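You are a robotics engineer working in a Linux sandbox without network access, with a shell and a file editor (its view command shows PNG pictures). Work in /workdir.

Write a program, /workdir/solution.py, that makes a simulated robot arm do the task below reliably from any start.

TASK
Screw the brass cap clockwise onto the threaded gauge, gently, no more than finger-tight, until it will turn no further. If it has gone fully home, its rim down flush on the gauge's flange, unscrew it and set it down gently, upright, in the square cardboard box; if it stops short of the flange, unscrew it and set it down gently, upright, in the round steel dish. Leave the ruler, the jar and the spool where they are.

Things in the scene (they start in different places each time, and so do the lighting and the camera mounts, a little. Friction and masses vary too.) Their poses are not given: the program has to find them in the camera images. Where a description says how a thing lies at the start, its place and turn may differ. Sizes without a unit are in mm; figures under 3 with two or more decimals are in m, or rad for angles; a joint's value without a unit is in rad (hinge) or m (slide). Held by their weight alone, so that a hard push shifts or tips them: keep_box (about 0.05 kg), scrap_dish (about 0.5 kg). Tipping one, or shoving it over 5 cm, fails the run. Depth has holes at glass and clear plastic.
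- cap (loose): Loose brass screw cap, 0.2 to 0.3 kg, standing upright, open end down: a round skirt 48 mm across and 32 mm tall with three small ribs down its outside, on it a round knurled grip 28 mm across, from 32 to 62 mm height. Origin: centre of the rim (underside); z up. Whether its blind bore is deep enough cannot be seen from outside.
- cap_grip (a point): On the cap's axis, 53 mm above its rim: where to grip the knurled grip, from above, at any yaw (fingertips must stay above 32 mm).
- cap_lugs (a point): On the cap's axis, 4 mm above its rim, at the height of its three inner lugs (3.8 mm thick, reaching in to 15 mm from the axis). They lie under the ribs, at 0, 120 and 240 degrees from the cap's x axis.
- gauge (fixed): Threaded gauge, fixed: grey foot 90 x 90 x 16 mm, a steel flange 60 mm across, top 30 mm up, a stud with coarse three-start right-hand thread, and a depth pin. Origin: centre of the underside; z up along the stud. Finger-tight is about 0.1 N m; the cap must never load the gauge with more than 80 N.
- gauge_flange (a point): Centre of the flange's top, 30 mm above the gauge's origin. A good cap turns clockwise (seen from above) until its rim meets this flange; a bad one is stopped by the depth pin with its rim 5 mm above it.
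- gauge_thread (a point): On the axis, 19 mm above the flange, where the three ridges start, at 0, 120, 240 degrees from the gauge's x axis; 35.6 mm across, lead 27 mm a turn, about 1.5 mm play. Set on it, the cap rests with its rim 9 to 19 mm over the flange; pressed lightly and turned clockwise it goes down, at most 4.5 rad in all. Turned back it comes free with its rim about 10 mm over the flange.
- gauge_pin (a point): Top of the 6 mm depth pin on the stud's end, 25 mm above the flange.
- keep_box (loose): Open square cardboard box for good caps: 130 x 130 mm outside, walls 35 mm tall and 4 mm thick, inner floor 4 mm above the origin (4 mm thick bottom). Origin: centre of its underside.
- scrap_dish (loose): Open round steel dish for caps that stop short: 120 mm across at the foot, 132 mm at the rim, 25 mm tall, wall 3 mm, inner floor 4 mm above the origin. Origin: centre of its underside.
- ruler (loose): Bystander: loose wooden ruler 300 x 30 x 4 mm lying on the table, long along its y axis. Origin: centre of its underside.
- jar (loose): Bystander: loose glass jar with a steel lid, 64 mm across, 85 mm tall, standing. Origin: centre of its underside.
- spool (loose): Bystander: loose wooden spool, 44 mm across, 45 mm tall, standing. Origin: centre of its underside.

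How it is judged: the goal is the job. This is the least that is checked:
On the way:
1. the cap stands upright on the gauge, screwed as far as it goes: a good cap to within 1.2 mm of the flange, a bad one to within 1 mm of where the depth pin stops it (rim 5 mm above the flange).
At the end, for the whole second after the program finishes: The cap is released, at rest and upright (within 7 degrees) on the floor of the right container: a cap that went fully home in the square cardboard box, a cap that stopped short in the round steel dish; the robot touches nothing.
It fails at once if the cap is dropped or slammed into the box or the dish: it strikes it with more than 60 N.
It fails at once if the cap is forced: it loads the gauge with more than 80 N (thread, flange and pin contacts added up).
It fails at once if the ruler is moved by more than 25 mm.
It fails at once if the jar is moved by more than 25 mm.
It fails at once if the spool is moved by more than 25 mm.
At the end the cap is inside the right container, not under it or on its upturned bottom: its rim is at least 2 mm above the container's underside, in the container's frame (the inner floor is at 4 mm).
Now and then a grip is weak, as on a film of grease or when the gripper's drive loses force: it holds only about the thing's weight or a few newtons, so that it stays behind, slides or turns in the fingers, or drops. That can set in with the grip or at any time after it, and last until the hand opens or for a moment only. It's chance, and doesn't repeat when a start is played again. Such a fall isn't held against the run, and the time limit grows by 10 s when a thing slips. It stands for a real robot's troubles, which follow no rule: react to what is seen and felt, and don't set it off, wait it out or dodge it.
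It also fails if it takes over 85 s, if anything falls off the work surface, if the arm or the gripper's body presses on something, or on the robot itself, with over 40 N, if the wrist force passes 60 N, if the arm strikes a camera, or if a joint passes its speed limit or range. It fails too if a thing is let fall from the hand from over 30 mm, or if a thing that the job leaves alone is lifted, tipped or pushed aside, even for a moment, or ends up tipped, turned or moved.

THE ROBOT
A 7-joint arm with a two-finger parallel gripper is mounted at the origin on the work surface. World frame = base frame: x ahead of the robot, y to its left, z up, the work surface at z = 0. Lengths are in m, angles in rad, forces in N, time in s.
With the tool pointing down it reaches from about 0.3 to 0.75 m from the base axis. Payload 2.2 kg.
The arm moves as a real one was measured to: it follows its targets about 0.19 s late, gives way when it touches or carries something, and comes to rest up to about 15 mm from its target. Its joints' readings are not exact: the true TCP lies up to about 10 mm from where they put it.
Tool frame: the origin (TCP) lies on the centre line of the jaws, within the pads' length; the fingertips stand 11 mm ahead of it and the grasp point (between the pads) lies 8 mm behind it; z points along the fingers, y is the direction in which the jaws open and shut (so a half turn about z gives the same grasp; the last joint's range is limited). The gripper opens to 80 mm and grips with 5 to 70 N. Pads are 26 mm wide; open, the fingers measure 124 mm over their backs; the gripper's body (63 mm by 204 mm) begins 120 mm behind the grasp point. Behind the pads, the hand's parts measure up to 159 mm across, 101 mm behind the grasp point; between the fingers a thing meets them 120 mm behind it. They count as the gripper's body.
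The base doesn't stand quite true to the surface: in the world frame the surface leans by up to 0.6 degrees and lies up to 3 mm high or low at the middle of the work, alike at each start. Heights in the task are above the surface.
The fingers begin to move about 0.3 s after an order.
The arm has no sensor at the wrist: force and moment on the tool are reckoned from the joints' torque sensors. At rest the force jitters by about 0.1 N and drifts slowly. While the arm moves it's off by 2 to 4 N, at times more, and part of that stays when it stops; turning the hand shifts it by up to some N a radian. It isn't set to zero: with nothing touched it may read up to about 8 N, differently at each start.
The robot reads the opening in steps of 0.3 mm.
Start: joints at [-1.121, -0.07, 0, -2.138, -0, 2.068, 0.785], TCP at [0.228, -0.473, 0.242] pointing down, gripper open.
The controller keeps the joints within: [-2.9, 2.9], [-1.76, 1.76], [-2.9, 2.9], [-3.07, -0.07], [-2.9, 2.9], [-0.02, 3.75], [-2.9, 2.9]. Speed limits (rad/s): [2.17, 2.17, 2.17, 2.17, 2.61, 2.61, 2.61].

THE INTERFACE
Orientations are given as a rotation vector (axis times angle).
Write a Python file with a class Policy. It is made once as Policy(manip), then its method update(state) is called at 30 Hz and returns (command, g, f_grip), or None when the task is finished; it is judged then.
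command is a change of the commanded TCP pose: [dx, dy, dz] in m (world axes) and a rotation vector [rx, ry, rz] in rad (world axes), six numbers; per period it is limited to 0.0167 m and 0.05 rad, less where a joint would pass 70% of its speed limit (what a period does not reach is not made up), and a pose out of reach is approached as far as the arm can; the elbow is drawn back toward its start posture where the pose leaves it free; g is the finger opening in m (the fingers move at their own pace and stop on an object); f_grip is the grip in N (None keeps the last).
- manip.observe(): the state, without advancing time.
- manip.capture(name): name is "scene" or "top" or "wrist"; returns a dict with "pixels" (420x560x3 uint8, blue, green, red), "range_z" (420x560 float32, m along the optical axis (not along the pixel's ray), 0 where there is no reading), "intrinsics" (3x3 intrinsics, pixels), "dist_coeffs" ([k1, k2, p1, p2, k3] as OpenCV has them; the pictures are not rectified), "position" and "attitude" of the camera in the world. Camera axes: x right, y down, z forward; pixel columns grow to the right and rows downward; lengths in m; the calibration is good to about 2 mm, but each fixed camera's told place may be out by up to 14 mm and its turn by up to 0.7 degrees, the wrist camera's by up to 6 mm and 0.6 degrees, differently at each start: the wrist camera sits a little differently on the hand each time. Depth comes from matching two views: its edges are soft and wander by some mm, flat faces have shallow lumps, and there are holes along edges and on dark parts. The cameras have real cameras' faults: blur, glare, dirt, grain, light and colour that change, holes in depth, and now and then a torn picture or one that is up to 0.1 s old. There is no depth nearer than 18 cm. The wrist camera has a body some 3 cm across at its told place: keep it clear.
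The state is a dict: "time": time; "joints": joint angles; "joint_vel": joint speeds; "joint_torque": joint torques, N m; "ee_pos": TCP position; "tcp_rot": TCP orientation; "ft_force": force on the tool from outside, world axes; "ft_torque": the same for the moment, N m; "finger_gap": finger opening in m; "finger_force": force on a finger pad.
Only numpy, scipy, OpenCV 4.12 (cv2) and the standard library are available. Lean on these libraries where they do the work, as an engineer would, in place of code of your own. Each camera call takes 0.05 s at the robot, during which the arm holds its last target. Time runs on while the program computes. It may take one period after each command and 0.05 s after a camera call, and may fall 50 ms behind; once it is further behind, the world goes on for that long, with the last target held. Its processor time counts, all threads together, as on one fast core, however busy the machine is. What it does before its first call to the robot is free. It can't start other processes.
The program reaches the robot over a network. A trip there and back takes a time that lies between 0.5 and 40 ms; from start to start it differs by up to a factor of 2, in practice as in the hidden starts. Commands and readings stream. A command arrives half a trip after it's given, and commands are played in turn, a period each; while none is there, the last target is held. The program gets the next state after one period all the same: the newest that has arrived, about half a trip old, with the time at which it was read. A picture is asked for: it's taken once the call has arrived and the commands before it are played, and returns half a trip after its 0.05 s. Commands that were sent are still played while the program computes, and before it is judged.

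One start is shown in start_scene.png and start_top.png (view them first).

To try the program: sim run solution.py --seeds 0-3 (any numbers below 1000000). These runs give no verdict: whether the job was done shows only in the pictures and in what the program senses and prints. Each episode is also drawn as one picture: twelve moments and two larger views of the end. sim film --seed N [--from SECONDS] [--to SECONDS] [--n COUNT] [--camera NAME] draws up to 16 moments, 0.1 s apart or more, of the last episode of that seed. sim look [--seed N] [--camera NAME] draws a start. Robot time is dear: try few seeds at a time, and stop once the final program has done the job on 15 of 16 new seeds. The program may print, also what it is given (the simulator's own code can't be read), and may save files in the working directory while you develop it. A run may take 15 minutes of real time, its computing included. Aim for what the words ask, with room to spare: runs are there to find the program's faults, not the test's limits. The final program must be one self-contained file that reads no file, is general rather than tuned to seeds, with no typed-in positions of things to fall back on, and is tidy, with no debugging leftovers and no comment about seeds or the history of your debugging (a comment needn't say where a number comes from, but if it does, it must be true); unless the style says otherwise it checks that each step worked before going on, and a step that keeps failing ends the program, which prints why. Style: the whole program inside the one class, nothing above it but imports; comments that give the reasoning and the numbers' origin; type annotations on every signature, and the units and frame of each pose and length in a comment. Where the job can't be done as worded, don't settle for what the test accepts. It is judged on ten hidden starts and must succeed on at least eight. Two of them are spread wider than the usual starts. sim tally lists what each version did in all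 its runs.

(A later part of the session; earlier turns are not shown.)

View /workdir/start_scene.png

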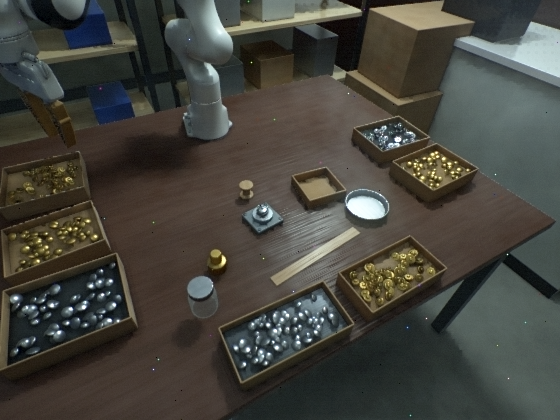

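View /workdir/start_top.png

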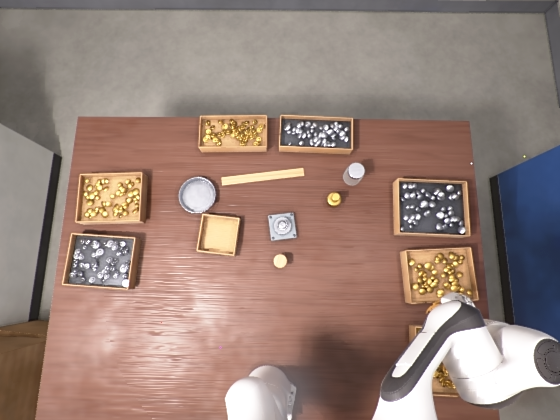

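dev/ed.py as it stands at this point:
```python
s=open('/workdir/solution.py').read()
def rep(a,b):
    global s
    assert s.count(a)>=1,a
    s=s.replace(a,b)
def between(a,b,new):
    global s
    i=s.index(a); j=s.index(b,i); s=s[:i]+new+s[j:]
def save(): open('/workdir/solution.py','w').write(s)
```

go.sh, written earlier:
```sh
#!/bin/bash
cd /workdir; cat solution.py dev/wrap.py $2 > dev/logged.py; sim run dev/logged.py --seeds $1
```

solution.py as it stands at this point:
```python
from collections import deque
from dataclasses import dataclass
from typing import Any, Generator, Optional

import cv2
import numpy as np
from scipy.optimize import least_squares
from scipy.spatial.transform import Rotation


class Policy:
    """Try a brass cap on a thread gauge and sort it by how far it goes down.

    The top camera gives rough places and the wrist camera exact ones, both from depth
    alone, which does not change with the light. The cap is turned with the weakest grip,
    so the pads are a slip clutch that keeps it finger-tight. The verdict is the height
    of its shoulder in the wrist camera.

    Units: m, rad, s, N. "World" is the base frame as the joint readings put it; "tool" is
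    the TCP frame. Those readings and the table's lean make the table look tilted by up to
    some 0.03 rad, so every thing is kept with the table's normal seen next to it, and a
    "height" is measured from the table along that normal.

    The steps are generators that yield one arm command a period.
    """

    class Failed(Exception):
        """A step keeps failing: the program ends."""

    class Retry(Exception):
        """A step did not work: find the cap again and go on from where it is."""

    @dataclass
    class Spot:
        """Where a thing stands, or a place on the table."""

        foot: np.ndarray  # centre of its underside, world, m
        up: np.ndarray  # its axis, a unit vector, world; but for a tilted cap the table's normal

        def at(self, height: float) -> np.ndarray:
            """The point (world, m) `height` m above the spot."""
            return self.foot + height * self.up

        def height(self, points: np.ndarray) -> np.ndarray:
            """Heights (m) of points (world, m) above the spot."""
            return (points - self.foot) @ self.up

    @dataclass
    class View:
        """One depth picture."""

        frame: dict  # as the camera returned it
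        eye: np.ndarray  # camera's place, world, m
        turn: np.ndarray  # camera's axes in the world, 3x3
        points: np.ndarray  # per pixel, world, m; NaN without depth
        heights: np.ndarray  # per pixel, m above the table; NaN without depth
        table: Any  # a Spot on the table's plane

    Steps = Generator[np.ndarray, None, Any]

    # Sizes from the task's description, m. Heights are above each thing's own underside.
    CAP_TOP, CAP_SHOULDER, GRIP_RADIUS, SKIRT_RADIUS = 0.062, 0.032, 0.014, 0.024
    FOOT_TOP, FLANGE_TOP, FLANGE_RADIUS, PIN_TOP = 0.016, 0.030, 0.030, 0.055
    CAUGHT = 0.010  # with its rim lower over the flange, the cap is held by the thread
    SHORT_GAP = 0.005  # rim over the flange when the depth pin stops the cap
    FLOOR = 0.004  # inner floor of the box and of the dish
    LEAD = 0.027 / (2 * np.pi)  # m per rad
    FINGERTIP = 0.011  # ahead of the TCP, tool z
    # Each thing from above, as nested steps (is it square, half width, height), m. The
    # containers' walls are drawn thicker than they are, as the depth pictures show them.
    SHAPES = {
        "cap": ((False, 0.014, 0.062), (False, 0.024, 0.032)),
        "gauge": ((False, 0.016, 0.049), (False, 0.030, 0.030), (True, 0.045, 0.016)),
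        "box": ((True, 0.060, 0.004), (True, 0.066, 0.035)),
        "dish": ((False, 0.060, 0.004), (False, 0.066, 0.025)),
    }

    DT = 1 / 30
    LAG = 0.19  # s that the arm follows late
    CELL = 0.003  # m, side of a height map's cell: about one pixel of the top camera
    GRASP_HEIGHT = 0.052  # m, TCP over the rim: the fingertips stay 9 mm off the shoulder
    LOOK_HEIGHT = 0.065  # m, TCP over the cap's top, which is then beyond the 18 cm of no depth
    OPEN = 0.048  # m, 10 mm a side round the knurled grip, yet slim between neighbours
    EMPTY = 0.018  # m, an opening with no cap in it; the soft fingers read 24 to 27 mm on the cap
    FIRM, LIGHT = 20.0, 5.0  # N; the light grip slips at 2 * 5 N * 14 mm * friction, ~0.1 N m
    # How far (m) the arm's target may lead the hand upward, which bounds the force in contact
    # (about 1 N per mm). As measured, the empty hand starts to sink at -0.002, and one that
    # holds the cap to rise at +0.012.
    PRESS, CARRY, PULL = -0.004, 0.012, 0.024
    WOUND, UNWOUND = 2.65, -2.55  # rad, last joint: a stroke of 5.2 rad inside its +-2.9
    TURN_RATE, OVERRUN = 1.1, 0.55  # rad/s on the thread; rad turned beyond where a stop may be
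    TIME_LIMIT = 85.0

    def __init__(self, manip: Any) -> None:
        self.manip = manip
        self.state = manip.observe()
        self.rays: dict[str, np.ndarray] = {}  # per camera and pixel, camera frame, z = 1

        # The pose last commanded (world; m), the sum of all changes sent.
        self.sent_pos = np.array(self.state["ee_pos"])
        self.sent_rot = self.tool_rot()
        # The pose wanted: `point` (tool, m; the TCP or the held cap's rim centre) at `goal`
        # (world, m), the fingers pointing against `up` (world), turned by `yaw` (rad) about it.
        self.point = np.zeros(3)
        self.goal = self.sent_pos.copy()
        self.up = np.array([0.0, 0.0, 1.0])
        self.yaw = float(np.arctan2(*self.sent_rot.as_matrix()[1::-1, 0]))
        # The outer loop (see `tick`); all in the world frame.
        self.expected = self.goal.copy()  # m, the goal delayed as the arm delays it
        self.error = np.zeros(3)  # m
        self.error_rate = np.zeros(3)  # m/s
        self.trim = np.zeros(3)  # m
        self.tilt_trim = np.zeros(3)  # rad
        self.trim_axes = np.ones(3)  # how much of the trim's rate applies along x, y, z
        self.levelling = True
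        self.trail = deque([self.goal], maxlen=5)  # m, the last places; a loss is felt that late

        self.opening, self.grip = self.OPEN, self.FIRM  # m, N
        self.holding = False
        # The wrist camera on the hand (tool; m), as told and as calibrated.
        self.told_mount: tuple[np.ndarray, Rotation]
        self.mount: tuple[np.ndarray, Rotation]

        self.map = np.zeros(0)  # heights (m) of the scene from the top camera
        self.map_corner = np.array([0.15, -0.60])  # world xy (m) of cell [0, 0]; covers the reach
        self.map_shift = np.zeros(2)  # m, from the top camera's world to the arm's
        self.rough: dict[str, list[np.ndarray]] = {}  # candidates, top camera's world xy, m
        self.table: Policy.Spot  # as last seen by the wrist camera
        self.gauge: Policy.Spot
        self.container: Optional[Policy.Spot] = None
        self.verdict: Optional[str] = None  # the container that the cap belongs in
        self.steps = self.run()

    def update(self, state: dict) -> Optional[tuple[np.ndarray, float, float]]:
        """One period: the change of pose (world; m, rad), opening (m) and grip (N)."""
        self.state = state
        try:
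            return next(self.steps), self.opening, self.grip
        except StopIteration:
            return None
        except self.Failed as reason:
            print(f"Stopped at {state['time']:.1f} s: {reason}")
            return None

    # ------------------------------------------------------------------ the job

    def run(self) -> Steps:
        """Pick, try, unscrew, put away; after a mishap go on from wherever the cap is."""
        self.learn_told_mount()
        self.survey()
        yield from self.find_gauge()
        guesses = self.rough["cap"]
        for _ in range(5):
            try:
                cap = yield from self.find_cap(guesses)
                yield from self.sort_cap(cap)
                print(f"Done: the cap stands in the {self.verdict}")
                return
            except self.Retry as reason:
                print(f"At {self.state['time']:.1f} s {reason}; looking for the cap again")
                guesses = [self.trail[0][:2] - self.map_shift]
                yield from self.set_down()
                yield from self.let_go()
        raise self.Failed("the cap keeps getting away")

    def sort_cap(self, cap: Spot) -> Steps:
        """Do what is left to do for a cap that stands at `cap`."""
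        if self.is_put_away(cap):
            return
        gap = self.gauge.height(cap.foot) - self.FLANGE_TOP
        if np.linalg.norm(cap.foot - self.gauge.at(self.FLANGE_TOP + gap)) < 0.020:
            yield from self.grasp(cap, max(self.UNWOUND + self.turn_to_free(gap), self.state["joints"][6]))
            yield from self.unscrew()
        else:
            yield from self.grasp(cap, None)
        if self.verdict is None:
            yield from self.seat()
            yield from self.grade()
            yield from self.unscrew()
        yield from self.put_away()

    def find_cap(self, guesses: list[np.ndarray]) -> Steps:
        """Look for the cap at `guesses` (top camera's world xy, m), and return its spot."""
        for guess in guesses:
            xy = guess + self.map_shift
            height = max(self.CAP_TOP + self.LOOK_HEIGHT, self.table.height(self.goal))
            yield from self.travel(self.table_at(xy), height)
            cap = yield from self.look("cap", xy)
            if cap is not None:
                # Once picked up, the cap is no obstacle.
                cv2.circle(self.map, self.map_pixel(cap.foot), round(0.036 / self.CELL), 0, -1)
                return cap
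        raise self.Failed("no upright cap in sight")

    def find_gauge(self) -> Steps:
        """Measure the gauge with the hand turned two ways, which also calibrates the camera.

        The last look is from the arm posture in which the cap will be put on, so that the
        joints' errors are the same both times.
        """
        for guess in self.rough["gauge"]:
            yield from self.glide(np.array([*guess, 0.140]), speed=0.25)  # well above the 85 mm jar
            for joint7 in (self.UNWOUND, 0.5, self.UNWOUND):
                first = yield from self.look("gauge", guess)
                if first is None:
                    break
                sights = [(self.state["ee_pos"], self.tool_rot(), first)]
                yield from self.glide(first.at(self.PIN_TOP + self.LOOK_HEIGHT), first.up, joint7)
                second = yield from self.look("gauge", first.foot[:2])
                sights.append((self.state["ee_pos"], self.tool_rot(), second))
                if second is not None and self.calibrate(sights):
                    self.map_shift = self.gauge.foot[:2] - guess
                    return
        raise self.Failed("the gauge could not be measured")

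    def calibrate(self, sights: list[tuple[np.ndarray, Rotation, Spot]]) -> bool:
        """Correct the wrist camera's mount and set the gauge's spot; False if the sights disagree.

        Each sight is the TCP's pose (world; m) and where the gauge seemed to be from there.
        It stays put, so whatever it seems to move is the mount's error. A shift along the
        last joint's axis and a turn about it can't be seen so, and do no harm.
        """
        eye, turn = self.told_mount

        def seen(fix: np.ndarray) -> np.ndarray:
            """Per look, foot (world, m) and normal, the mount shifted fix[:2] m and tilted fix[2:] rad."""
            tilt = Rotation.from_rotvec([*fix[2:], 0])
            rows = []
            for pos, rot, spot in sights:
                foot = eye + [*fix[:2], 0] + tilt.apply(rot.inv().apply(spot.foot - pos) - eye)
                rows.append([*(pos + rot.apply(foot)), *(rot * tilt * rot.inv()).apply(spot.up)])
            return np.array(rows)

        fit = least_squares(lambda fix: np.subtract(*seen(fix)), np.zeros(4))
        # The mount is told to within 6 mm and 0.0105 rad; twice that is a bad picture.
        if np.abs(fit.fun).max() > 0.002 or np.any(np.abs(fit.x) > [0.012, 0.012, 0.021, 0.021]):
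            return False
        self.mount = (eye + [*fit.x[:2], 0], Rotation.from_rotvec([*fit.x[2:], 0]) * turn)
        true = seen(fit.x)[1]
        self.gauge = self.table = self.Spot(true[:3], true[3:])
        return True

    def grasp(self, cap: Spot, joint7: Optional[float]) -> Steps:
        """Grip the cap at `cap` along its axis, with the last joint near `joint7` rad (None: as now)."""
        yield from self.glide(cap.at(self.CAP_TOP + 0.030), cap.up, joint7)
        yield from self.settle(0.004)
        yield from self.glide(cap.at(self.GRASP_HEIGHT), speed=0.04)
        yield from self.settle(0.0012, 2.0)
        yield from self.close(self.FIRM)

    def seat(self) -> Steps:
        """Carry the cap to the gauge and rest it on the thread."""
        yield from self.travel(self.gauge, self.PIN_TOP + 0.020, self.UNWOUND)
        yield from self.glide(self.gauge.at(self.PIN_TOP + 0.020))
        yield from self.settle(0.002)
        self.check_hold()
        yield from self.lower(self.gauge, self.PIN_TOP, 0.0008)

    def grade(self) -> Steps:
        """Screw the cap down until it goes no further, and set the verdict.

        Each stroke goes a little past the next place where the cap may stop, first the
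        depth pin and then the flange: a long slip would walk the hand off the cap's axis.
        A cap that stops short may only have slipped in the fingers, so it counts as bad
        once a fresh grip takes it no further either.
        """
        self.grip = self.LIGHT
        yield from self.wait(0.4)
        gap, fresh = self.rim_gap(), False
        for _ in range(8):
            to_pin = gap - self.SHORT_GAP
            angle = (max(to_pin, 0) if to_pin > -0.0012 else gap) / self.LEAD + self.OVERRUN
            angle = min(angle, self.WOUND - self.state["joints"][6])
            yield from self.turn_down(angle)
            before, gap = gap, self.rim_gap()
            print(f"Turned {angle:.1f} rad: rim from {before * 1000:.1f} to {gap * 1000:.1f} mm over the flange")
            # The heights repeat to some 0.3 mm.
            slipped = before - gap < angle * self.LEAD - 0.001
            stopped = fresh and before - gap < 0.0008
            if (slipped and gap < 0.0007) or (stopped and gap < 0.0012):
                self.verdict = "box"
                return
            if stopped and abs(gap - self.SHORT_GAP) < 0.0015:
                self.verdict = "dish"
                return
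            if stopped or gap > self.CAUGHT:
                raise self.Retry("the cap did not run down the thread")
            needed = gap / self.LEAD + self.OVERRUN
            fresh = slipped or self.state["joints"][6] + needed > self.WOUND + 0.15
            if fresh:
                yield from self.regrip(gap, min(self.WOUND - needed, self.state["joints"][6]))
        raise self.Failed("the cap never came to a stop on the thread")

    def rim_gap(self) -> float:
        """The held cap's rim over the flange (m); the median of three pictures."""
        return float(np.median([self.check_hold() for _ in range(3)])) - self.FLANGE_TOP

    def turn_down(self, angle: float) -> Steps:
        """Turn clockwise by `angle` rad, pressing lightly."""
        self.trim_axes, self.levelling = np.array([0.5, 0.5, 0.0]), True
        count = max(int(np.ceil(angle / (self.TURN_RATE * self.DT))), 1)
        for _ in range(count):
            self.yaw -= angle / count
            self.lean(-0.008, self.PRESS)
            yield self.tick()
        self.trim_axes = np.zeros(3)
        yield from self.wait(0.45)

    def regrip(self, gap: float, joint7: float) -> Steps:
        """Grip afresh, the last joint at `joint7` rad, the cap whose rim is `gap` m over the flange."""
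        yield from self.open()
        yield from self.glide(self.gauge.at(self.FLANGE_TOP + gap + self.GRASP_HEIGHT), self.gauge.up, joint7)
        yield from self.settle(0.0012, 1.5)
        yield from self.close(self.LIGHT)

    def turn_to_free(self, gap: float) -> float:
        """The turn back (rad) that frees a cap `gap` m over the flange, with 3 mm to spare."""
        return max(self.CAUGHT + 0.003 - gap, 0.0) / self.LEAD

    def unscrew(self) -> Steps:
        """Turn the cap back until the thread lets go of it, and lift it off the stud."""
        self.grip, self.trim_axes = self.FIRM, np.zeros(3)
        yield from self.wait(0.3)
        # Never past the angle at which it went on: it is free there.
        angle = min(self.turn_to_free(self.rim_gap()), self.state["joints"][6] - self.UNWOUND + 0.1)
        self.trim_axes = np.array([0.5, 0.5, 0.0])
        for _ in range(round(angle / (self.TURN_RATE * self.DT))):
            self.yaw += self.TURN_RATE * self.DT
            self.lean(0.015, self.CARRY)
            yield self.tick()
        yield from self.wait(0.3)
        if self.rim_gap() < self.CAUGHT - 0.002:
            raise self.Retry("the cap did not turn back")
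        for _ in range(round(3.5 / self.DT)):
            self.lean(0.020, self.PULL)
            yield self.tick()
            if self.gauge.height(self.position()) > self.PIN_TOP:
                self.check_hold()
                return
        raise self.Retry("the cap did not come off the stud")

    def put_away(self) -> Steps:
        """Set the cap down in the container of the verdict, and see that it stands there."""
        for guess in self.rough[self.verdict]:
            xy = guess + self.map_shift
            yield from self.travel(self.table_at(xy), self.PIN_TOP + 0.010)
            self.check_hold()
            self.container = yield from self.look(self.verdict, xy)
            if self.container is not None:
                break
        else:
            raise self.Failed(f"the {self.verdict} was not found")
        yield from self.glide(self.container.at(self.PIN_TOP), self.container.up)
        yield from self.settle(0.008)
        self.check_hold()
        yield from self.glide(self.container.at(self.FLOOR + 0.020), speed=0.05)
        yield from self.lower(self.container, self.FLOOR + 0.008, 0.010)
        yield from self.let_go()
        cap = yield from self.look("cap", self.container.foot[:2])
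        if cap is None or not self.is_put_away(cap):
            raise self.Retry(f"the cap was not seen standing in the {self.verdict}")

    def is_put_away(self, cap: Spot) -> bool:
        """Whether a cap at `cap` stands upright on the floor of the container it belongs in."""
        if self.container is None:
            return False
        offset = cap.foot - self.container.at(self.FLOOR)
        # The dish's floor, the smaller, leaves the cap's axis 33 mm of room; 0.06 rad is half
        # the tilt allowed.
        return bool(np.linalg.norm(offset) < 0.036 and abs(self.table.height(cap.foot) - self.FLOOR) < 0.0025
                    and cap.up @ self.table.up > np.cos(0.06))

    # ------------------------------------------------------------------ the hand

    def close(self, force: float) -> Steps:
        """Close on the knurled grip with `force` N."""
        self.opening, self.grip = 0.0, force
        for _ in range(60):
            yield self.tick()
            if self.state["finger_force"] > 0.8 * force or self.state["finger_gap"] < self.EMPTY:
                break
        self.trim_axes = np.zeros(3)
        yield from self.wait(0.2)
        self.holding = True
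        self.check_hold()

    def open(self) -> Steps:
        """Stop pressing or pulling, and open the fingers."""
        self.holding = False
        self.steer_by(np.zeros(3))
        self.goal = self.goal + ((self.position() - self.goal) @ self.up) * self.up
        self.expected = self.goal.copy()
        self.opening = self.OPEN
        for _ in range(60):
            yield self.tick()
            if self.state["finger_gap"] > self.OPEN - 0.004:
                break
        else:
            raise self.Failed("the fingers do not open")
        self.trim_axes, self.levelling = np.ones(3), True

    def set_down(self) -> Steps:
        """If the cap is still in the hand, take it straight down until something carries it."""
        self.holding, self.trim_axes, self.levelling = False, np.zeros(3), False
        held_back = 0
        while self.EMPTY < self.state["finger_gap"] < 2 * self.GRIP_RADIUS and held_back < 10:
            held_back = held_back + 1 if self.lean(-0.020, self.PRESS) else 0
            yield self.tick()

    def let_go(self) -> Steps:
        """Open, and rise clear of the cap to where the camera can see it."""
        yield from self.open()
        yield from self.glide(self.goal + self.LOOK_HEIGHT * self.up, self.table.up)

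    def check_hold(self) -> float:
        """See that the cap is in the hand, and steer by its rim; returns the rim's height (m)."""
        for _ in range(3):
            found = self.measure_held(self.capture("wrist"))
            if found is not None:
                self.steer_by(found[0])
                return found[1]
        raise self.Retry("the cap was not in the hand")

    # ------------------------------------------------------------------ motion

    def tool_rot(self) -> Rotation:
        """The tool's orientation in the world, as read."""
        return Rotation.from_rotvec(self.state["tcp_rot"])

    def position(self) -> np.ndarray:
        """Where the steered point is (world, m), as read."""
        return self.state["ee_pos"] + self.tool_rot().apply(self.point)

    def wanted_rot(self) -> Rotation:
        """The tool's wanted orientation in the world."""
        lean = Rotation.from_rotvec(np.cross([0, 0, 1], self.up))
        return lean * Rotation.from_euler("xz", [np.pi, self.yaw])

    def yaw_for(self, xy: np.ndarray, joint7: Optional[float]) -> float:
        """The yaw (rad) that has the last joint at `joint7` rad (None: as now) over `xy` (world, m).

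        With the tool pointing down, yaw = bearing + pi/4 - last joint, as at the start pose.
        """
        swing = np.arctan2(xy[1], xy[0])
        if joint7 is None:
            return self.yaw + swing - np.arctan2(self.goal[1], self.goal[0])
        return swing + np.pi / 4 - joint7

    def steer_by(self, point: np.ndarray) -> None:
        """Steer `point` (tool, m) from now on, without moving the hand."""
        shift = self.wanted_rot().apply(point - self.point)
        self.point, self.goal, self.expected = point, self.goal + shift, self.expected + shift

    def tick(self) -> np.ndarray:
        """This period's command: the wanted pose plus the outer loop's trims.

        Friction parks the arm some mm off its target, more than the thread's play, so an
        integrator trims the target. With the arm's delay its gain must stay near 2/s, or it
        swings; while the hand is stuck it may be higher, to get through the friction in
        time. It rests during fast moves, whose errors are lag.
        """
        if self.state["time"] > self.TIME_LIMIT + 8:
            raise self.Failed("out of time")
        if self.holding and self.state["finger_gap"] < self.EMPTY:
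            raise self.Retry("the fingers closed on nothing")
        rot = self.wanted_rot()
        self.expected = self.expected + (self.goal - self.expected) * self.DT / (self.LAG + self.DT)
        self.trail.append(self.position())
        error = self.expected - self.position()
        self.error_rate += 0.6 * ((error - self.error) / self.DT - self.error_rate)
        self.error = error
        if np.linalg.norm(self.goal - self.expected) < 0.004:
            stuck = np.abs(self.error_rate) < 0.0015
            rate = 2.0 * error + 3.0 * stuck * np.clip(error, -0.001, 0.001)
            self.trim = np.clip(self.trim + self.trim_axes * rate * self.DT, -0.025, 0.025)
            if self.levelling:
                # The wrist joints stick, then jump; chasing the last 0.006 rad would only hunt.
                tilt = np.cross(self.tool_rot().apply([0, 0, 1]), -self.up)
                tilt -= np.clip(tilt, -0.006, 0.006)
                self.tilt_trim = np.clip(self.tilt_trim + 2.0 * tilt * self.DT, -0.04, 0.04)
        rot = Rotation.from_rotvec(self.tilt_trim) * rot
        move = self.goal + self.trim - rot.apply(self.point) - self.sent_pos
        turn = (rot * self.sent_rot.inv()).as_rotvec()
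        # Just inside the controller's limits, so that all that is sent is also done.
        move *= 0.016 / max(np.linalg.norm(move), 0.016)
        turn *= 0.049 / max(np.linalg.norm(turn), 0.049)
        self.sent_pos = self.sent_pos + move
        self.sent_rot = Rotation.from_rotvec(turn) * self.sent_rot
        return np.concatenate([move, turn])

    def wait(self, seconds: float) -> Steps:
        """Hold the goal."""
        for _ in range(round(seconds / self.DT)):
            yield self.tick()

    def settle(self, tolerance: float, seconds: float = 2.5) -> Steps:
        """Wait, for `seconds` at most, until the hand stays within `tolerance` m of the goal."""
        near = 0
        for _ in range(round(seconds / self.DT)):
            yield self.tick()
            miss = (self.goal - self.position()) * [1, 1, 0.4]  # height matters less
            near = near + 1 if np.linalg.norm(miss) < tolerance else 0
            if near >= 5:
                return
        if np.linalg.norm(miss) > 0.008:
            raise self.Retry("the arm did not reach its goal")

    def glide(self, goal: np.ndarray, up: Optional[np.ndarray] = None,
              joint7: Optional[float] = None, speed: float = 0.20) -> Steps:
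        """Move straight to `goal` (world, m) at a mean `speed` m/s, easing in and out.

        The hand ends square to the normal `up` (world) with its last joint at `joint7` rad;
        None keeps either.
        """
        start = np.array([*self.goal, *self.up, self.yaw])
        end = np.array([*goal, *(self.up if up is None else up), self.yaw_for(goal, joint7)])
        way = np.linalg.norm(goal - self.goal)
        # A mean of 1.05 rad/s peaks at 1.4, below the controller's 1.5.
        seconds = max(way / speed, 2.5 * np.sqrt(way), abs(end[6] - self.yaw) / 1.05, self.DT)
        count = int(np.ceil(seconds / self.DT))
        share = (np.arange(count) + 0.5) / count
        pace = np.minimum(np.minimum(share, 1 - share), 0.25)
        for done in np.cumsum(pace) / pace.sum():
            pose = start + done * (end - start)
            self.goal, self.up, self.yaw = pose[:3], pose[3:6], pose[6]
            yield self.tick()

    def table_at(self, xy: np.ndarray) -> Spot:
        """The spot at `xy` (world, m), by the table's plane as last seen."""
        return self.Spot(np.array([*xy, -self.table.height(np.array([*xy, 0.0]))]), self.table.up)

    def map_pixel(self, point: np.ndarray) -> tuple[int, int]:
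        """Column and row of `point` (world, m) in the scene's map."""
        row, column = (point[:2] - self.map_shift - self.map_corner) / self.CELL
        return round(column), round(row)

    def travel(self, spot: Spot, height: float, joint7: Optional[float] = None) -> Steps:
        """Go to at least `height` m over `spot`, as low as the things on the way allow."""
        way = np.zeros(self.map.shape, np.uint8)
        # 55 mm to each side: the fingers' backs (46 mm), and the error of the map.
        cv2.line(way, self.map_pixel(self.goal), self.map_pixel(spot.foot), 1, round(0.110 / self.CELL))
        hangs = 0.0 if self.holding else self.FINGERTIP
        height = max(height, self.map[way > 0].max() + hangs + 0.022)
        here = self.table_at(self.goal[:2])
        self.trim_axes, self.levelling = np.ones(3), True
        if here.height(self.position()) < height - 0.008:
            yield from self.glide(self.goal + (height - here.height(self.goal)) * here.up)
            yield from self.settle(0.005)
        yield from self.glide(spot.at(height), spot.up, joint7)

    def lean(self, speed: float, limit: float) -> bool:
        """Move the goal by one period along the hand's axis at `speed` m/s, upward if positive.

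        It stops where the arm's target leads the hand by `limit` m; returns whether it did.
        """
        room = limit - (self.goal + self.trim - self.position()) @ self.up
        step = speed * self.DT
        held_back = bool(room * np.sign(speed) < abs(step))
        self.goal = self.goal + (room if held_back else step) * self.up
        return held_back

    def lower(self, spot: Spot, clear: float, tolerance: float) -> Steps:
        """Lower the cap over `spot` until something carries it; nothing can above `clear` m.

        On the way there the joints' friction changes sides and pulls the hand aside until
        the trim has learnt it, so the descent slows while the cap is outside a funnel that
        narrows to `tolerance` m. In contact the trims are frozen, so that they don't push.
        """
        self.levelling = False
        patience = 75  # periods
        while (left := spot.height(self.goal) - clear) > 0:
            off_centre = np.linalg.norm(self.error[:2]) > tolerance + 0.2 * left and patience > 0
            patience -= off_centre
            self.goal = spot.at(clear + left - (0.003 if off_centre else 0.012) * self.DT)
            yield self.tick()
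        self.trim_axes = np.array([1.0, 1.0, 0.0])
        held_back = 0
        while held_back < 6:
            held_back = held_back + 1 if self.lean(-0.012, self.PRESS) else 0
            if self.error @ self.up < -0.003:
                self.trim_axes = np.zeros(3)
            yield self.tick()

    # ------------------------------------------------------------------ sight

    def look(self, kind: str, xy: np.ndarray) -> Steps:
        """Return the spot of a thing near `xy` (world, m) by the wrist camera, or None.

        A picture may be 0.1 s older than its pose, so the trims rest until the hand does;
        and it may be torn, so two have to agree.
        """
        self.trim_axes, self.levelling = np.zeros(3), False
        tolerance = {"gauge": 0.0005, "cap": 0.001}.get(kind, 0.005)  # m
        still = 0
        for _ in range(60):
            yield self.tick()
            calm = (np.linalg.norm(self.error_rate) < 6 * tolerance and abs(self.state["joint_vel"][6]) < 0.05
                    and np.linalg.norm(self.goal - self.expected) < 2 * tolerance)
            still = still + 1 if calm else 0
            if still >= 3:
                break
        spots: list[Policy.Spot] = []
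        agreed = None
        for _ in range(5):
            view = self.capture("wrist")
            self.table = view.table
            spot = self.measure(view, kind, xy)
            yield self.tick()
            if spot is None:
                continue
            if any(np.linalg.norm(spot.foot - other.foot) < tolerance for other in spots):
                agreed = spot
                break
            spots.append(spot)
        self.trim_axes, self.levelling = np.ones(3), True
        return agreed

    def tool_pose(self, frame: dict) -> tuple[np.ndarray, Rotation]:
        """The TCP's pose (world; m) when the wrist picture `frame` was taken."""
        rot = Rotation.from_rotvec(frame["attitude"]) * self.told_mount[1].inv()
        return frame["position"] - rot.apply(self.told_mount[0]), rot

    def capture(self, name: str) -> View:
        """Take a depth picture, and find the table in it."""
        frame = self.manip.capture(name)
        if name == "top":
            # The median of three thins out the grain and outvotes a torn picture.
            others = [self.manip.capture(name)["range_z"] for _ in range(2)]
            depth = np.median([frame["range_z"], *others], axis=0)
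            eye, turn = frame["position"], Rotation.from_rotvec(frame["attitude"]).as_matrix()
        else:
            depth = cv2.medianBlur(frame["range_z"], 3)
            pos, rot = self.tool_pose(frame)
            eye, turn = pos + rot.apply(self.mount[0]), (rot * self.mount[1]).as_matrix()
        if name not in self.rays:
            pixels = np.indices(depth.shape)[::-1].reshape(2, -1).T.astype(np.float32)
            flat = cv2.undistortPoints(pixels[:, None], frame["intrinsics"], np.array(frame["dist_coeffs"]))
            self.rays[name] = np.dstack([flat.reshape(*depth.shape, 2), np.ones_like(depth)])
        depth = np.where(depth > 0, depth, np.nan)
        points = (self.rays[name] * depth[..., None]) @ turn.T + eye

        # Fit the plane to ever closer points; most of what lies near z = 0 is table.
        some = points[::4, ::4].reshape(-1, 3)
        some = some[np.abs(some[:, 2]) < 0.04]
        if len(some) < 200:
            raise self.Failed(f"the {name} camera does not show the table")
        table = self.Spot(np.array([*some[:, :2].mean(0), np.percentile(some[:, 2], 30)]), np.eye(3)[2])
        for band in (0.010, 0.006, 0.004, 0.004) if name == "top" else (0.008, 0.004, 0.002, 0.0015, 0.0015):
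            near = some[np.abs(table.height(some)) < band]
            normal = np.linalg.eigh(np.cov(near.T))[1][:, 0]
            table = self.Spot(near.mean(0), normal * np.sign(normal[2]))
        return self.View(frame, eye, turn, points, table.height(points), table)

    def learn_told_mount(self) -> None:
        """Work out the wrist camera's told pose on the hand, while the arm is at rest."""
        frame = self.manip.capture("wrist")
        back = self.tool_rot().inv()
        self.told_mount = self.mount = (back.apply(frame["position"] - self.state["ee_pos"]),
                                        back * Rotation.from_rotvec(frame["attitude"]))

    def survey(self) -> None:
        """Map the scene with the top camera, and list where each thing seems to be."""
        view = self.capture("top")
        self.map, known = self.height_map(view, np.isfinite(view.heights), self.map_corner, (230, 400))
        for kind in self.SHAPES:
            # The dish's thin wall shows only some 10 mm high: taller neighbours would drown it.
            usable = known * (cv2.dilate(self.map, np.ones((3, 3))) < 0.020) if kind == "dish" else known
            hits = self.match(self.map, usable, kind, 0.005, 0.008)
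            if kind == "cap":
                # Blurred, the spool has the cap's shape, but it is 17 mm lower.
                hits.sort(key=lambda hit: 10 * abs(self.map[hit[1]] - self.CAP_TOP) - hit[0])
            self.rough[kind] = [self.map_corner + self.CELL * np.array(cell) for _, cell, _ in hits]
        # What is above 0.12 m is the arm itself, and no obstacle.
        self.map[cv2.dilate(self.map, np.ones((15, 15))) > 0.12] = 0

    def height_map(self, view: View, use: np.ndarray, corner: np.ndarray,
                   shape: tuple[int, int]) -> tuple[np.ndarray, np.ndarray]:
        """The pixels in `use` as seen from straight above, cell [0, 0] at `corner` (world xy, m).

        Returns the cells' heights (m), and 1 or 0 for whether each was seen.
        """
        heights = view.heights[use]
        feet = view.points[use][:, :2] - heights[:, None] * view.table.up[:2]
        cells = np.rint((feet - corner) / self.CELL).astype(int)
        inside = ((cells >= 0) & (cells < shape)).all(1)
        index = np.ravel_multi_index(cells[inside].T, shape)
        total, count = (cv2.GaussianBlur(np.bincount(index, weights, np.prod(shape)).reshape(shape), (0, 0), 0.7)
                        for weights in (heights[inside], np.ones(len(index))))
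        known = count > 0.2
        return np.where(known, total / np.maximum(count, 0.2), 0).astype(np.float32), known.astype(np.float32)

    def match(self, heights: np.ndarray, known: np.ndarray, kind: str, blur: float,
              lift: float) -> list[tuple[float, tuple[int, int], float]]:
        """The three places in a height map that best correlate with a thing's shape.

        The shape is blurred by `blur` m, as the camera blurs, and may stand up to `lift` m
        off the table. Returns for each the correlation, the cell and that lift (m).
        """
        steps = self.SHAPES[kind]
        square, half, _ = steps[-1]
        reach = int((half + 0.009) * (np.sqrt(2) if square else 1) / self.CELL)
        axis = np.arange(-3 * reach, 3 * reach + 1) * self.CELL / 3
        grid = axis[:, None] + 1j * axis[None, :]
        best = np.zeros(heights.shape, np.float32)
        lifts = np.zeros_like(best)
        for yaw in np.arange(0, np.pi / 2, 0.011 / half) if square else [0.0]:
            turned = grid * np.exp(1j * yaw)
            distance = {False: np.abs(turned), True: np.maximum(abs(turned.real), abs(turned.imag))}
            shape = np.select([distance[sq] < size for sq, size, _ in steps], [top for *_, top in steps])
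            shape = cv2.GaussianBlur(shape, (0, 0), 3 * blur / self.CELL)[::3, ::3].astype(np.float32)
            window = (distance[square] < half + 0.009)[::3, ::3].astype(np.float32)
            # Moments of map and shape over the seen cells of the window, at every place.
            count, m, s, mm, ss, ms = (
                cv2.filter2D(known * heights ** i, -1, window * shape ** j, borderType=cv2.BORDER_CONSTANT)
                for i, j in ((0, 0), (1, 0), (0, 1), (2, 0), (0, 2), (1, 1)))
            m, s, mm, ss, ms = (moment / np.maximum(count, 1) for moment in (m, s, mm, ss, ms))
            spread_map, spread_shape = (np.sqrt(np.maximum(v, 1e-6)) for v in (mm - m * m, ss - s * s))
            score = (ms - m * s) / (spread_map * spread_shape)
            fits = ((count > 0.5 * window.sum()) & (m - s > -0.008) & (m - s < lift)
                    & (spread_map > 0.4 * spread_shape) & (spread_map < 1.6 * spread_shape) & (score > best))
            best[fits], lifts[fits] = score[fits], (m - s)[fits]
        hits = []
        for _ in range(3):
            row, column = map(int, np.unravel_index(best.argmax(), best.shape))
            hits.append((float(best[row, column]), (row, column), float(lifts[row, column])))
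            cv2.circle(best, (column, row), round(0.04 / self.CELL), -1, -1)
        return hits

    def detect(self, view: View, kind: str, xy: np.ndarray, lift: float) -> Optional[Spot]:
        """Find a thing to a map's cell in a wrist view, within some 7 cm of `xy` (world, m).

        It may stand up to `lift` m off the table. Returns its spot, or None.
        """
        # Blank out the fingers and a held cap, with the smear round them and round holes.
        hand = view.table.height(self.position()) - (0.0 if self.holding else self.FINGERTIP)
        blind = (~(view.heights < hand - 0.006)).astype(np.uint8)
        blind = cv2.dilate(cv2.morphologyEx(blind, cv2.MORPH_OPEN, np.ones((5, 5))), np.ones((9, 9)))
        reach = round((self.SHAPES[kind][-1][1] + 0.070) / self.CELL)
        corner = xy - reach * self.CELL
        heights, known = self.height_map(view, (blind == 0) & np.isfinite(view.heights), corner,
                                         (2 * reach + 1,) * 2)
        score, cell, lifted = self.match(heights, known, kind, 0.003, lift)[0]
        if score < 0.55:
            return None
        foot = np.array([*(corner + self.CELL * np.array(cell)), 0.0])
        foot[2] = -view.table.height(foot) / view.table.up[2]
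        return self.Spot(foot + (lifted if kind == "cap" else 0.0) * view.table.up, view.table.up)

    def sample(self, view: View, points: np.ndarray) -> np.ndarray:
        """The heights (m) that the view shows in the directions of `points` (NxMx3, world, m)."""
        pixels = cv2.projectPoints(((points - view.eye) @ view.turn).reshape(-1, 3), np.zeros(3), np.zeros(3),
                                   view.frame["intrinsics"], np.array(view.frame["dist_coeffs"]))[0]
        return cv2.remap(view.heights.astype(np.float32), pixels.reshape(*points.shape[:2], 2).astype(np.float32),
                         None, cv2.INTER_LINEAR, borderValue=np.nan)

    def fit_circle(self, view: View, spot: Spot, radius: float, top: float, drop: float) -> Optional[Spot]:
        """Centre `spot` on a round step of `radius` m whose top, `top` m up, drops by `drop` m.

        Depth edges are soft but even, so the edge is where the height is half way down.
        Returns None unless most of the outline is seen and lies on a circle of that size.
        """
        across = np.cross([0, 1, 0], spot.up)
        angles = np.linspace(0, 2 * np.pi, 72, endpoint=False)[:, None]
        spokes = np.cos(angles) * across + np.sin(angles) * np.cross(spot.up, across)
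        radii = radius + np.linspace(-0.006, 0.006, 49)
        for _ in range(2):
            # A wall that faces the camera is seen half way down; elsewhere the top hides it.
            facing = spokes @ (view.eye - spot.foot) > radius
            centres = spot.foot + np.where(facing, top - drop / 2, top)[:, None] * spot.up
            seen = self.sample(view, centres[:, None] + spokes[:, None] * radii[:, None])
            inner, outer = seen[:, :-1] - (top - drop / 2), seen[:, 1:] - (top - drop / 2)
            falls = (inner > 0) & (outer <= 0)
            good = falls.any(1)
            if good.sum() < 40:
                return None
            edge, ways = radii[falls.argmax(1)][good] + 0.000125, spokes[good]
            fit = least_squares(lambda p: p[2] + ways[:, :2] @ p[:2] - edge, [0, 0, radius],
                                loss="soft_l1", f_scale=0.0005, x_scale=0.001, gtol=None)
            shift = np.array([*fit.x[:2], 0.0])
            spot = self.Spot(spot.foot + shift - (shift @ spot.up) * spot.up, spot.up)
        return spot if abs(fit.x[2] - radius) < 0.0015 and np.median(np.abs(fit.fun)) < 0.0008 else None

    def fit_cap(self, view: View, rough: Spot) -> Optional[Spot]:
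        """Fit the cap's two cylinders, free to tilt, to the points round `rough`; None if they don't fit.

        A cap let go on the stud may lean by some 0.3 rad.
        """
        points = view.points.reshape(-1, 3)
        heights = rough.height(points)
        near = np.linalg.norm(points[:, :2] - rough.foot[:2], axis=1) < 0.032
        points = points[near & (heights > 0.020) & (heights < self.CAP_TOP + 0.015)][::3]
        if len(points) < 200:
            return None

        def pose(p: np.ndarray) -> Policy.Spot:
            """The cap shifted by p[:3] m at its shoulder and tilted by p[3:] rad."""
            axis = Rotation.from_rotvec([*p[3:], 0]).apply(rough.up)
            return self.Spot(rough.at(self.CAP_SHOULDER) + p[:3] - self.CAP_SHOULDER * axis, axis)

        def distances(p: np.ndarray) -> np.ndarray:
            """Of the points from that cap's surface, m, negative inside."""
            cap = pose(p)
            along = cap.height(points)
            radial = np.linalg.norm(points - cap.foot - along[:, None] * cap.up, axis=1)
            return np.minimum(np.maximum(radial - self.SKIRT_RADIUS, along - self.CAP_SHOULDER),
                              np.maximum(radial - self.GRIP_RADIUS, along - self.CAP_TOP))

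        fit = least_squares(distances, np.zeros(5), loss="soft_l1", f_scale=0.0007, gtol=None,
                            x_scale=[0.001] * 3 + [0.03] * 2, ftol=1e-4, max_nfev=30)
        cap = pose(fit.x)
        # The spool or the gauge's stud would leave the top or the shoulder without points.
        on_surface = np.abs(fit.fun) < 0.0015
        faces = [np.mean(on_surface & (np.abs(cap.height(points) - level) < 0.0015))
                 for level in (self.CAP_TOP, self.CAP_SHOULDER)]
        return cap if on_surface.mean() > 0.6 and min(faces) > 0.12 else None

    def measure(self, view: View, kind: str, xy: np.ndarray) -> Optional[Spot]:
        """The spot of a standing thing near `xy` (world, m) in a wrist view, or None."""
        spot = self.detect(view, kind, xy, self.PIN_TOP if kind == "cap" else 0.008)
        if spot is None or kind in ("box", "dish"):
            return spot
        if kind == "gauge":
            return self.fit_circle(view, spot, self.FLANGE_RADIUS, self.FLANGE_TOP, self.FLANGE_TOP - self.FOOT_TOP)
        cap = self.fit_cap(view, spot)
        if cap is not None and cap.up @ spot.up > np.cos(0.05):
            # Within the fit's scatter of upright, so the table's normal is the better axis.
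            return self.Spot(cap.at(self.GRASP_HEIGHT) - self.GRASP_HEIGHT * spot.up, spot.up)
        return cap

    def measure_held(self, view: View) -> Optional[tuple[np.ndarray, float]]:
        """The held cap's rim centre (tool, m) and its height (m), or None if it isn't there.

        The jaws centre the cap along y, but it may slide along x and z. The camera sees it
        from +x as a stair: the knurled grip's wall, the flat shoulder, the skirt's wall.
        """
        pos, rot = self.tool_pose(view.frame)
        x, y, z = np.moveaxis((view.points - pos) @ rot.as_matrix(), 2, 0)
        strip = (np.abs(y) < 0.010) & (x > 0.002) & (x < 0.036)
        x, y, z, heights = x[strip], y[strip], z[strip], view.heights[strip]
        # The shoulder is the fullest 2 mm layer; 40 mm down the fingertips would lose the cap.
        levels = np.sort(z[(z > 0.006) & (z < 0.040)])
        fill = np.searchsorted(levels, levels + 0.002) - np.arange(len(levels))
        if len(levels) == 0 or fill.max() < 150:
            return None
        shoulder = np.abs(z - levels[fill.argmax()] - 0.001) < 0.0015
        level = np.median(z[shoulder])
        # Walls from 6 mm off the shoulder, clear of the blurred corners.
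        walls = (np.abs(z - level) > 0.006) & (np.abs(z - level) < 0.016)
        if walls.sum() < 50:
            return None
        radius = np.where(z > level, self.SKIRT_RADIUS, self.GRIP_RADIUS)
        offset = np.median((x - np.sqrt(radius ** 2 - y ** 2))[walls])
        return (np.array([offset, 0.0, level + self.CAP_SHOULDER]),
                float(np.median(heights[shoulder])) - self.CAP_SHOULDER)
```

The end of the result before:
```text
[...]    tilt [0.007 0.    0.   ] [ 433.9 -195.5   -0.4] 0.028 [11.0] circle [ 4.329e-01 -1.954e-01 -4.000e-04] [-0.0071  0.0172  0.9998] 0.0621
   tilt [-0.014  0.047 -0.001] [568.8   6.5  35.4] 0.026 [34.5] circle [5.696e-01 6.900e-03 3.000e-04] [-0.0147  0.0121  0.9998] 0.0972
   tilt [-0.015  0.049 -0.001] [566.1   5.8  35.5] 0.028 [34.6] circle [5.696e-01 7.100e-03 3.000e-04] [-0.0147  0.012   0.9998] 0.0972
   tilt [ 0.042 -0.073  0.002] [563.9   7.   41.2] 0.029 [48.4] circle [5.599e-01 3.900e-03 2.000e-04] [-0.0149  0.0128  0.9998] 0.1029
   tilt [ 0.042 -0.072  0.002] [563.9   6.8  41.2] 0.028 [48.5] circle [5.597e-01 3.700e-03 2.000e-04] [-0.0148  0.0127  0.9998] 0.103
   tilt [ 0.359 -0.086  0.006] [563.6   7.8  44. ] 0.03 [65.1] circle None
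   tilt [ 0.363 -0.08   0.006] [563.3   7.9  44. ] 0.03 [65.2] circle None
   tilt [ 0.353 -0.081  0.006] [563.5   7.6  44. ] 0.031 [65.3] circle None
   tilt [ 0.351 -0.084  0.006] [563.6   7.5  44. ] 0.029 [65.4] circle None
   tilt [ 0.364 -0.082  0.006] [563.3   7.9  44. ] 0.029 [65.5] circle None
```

```bash
cd /workdir; cat > dev/e3.py <<'E'
from ed import *
rep("np.cos(0.05):","np.cos(0.03):")
rep("np.linalg.norm(spot.foot - other.foot) < tolerance","np.linalg.norm(spot.at(0.05) - other.at(0.05)) < tolerance")
rep("abs(end[6] - self.yaw) / 1.05, self.DT)","abs(end[6] - self.yaw) / 1.05,\n                      np.linalg.norm(end[3:6] - self.up) / 0.3, self.DT)")
save()
E
python3 dev/e3.py; cat >> dev/wrap.py <<'E'
    def fit_cap(s,v,r):
        c=super().fit_cap(v,r); s._say('capfit',*(['None'] if c is None else [c.foot,np.cross(r.up,c.up)])); return c
E
dev/go.sh 5,7-11 | cut -c1-200 | grep -v drawn
```

```text
seed 5: stopped at 49.21 s: the program stopped with an error, or used up its computing time (49.21 s, 0.57 s of it while the program computed)
  peaks (forces smoothed over 0.04 s; joint_speed as a share of its limit): {'wrist_N': 9.7, 'joint_speed': 0.53}
  printed:
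    Traceback (most recent call last):
      File "/workdir/dev/logged.py", line 882, in update
        r=super().update(st)
      File "/workdir/dev/logged.py", line 138, in update
        return next(self.steps), self.opening, self.grip
               ~~~~^^^^^^^^^^^^
      File "/workdir/dev/logged.py", line 156, in run
        yield from self.sort_cap(cap)
      File "/workdir/dev/logged.py", line 180, in sort_cap
        yield from self.put_away()
      File "/workdir/dev/logged.py", line 348, in put_away
        self.container = yield from self.look(self.verdict, xy)
                         ^^^^^^^^^^^^^^^^^^^^^^^^^^^^^^^^^^^^^^
      File "/workdir/dev/logged.py", line 606, in look
        view = self.capture("wrist")
      File "/workdir/dev/logged.py", line 870, in capture
        v=super().capture(name); s._put('cap',s.state['time'],name,v.frame,v.eye,v.turn); return v
                                 ~~~~~~^^^^^^^^^^^^^^^^^^^^^^^^^^^^^^^^^^^^^^^^^^^^^^^^^
      File "/workdir/dev/logged.py", line 864, in _put
        def _put(s,*a): pickle.dump(a,s._f); s._f.flush()
                        ~~~~~~~~~~~^^^^^^^^
    OSError: [Errno 27] File too large
    id 2246535914
    Turned 3.3 rad: rim from 17.0 to 4.8 mm over the flange
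    Turned 0.6 rad: rim from 4.8 to 3.1 mm over the flange
    Turned 1.3 rad: rim from 3.1 to 4.1 mm over the flange
    Turned 0.6 rad: rim from 4.1 to 2.9 mm over the flange
    Turned 1.2 rad: rim from 2.9 to 4.2 mm over the flange
seed 7: stopped at 60.63 s: the program stopped with an error, or used up its computing time (60.63 s, 0.59 s of it while the program computed)
  peaks (forces smoothed over 0.04 s; joint_speed as a share of its limit): {'wrist_N': 10.95, 'joint_speed': 0.53}
  printed:
    Traceback (most recent call last):
      File "/workdir/dev/logged.py", line 882, in update
        r=super().update(st)
      File "/workdir/dev/logged.py", line 138, in update
        return next(self.steps), self.opening, self.grip
               ~~~~^^^^^^^^^^^^
      File "/workdir/dev/logged.py", line 156, in run
        yield from self.sort_cap(cap)
      File "/workdir/dev/logged.py", line 180, in sort_cap
        yield from self.put_away()
      File "/workdir/dev/logged.py", line 359, in put_away
        cap = yield from self.look("cap", self.container.foot[:2])
              ^^^^^^^^^^^^^^^^^^^^^^^^^^^^^^^^^^^^^^^^^^^^^^^^^^^^
      File "/workdir/dev/logged.py", line 606, in look
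        view = self.capture("wrist")
      File "/workdir/dev/logged.py", line 870, in capture
        v=super().capture(name); s._put('cap',s.state['time'],name,v.frame,v.eye,v.turn); return v
                                 ~~~~~~^^^^^^^^^^^^^^^^^^^^^^^^^^^^^^^^^^^^^^^^^^^^^^^^^
      File "/workdir/dev/logged.py", line 864, in _put
        def _put(s,*a): pickle.dump(a,s._f); s._f.flush()
                        ~~~~~~~~~~~^^^^^^^^
    OSError: [Errno 27] File too large
    id 2258951373
    Turned 3.0 rad: rim from 15.6 to 1.9 mm over the flange
    Turned 1.0 rad: rim from 1.9 to 0.7 mm over the flange
    At 40.7 s the cap did not come off the stud; looking for the cap again
seed 8: ran (49.92 s, 0.54 s of it while the program computed)
  peaks (forces smoothed over 0.04 s; joint_speed as a share of its limit): {'wrist_N': 4.76, 'joint_speed': 0.53}
  printed:
    id 2211154609
    Turned 2.9 rad: rim from 15.0 to 4.2 mm over the flange
    Turned 0.6 rad: rim from 4.2 to 3.6 mm over the flange
    Done: the cap stands in the dish
seed 9: ran (45.79 s, 0.58 s of it while the program computed)
  peaks (forces smoothed over 0.04 s; joint_speed as a share of its limit): {'wrist_N': 4.96, 'joint_speed': 0.54}
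  printed:
    id 2213299731
    Turned 2.7 rad: rim from 14.1 to 4.2 mm over the flange
    Turned 0.6 rad: rim from 4.2 to 3.5 mm over the flange
    Done: the cap stands in the dish
seed 10: stopped at 61.06 s: the program stopped with an error, or used up its computing time (61.06 s, 0.53 s of it while the program computed)
  peaks (forces smoothed over 0.04 s; joint_speed as a share of its limit): {'wrist_N': 14.23, 'joint_speed': 0.53}
  printed:
    Traceback (most recent call last):
      File "/workdir/dev/logged.py", line 882, in update
        r=super().update(st)
      File "/workdir/dev/logged.py", line 138, in update
        return next(self.steps), self.opening, self.grip
               ~~~~^^^^^^^^^^^^
      File "/workdir/dev/logged.py", line 156, in run
        yield from self.sort_cap(cap)
      File "/workdir/dev/logged.py", line 173, in sort_cap
        yield from self.unscrew()
      File "/workdir/dev/logged.py", line 332, in unscrew
        if self.rim_gap() < self.CAUGHT - 0.002:
           ~~~~~~~~~~~~^^
      File "/workdir/dev/logged.py", line 296, in rim_gap
        return float(np.median([self.check_hold() for _ in range(3)])) - self.FLANGE_TOP
                                ~~~~~~~~~~~~~~~^^
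      File "/workdir/dev/logged.py", line 878, in check_hold
        r=super().check_hold(); s._say('hold',s.point,r); return r
      File "/workdir/dev/logged.py", line 418, in check_hold
        found = self.measure_held(self.capture("wrist"))
                                  ~~~~~~~~~~~~^^^^^^^^^
      File "/workdir/dev/logged.py", line 870, in capture
        v=super().capture(name); s._put('cap',s.state['time'],name,v.frame,v.eye,v.turn); return v
                                 ~~~~~~^^^^^^^^^^^^^^^^^^^^^^^^^^^^^^^^^^^^^^^^^^^^^^^^^
      File "/workdir/dev/logged.py", line 864, in _put
        def _put(s,*a): pickle.dump(a,s._f); s._f.flush()
                        ~~~~~~~~~~~^^^^^^^^
    OSError: [Errno 27] File too large
    id 5938693716
    Turned 1.9 rad: rim from 10.7 to 5.1 mm over the flange
    Turned 0.6 rad: rim from 5.1 to 3.9 mm over the flange
    Turned 0.6 rad: rim from 3.9 to 3.4 mm over the flange
    At 32.4 s the cap did not run down the thread; looking for the cap again
    At 47.6 s the cap did not come off the stud; looking for the cap again
seed 11: stopped at 54.03 s: the program stopped with an error, or used up its computing time (54.03 s, 0.59 s of it while the program computed)
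  peaks (forces smoothed over 0.04 s; joint_speed as a share of its limit): {'wrist_N': 15.41, 'joint_speed': 0.52}
  printed:
    Traceback (most recent call last):
      File "/workdir/dev/logged.py", line 882, in update
        r=super().update(st)
      File "/workdir/dev/logged.py", line 138, in update
        return next(self.steps), self.opening, self.grip
               ~~~~^^^^^^^^^^^^
      File "/workdir/dev/logged.py", line 156, in run
        yield from self.sort_cap(cap)
      File "/workdir/dev/logged.py", line 180, in sort_cap
        yield from self.put_away()
      File "/workdir/dev/logged.py", line 359, in put_away
        cap = yield from self.look("cap", self.container.foot[:2])
              ^^^^^^^^^^^^^^^^^^^^^^^^^^^^^^^^^^^^^^^^^^^^^^^^^^^^
      File "/workdir/dev/logged.py", line 606, in look
        view = self.capture("wrist")
      File "/workdir/dev/logged.py", line 870, in capture
        v=super().capture(name); s._put('cap',s.state['time'],name,v.frame,v.eye,v.turn); return v
                                 ~~~~~~^^^^^^^^^^^^^^^^^^^^^^^^^^^^^^^^^^^^^^^^^^^^^^^^^
      File "/workdir/dev/logged.py", line 864, in _put
        def _put(s,*a): pickle.dump(a,s._f); s._f.flush()
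                        ~~~~~~~~~~~^^^^^^^^
    OSError: [Errno 27] File too large
    id 7731899808
    Turned 2.9 rad: rim from 15.1 to 2.8 mm over the flange
    Turned 1.2 rad: rim from 2.8 to 0.3 mm over the flange
    At 33.9 s the cap did not come off the stud; looking for the cap again
6 run
```

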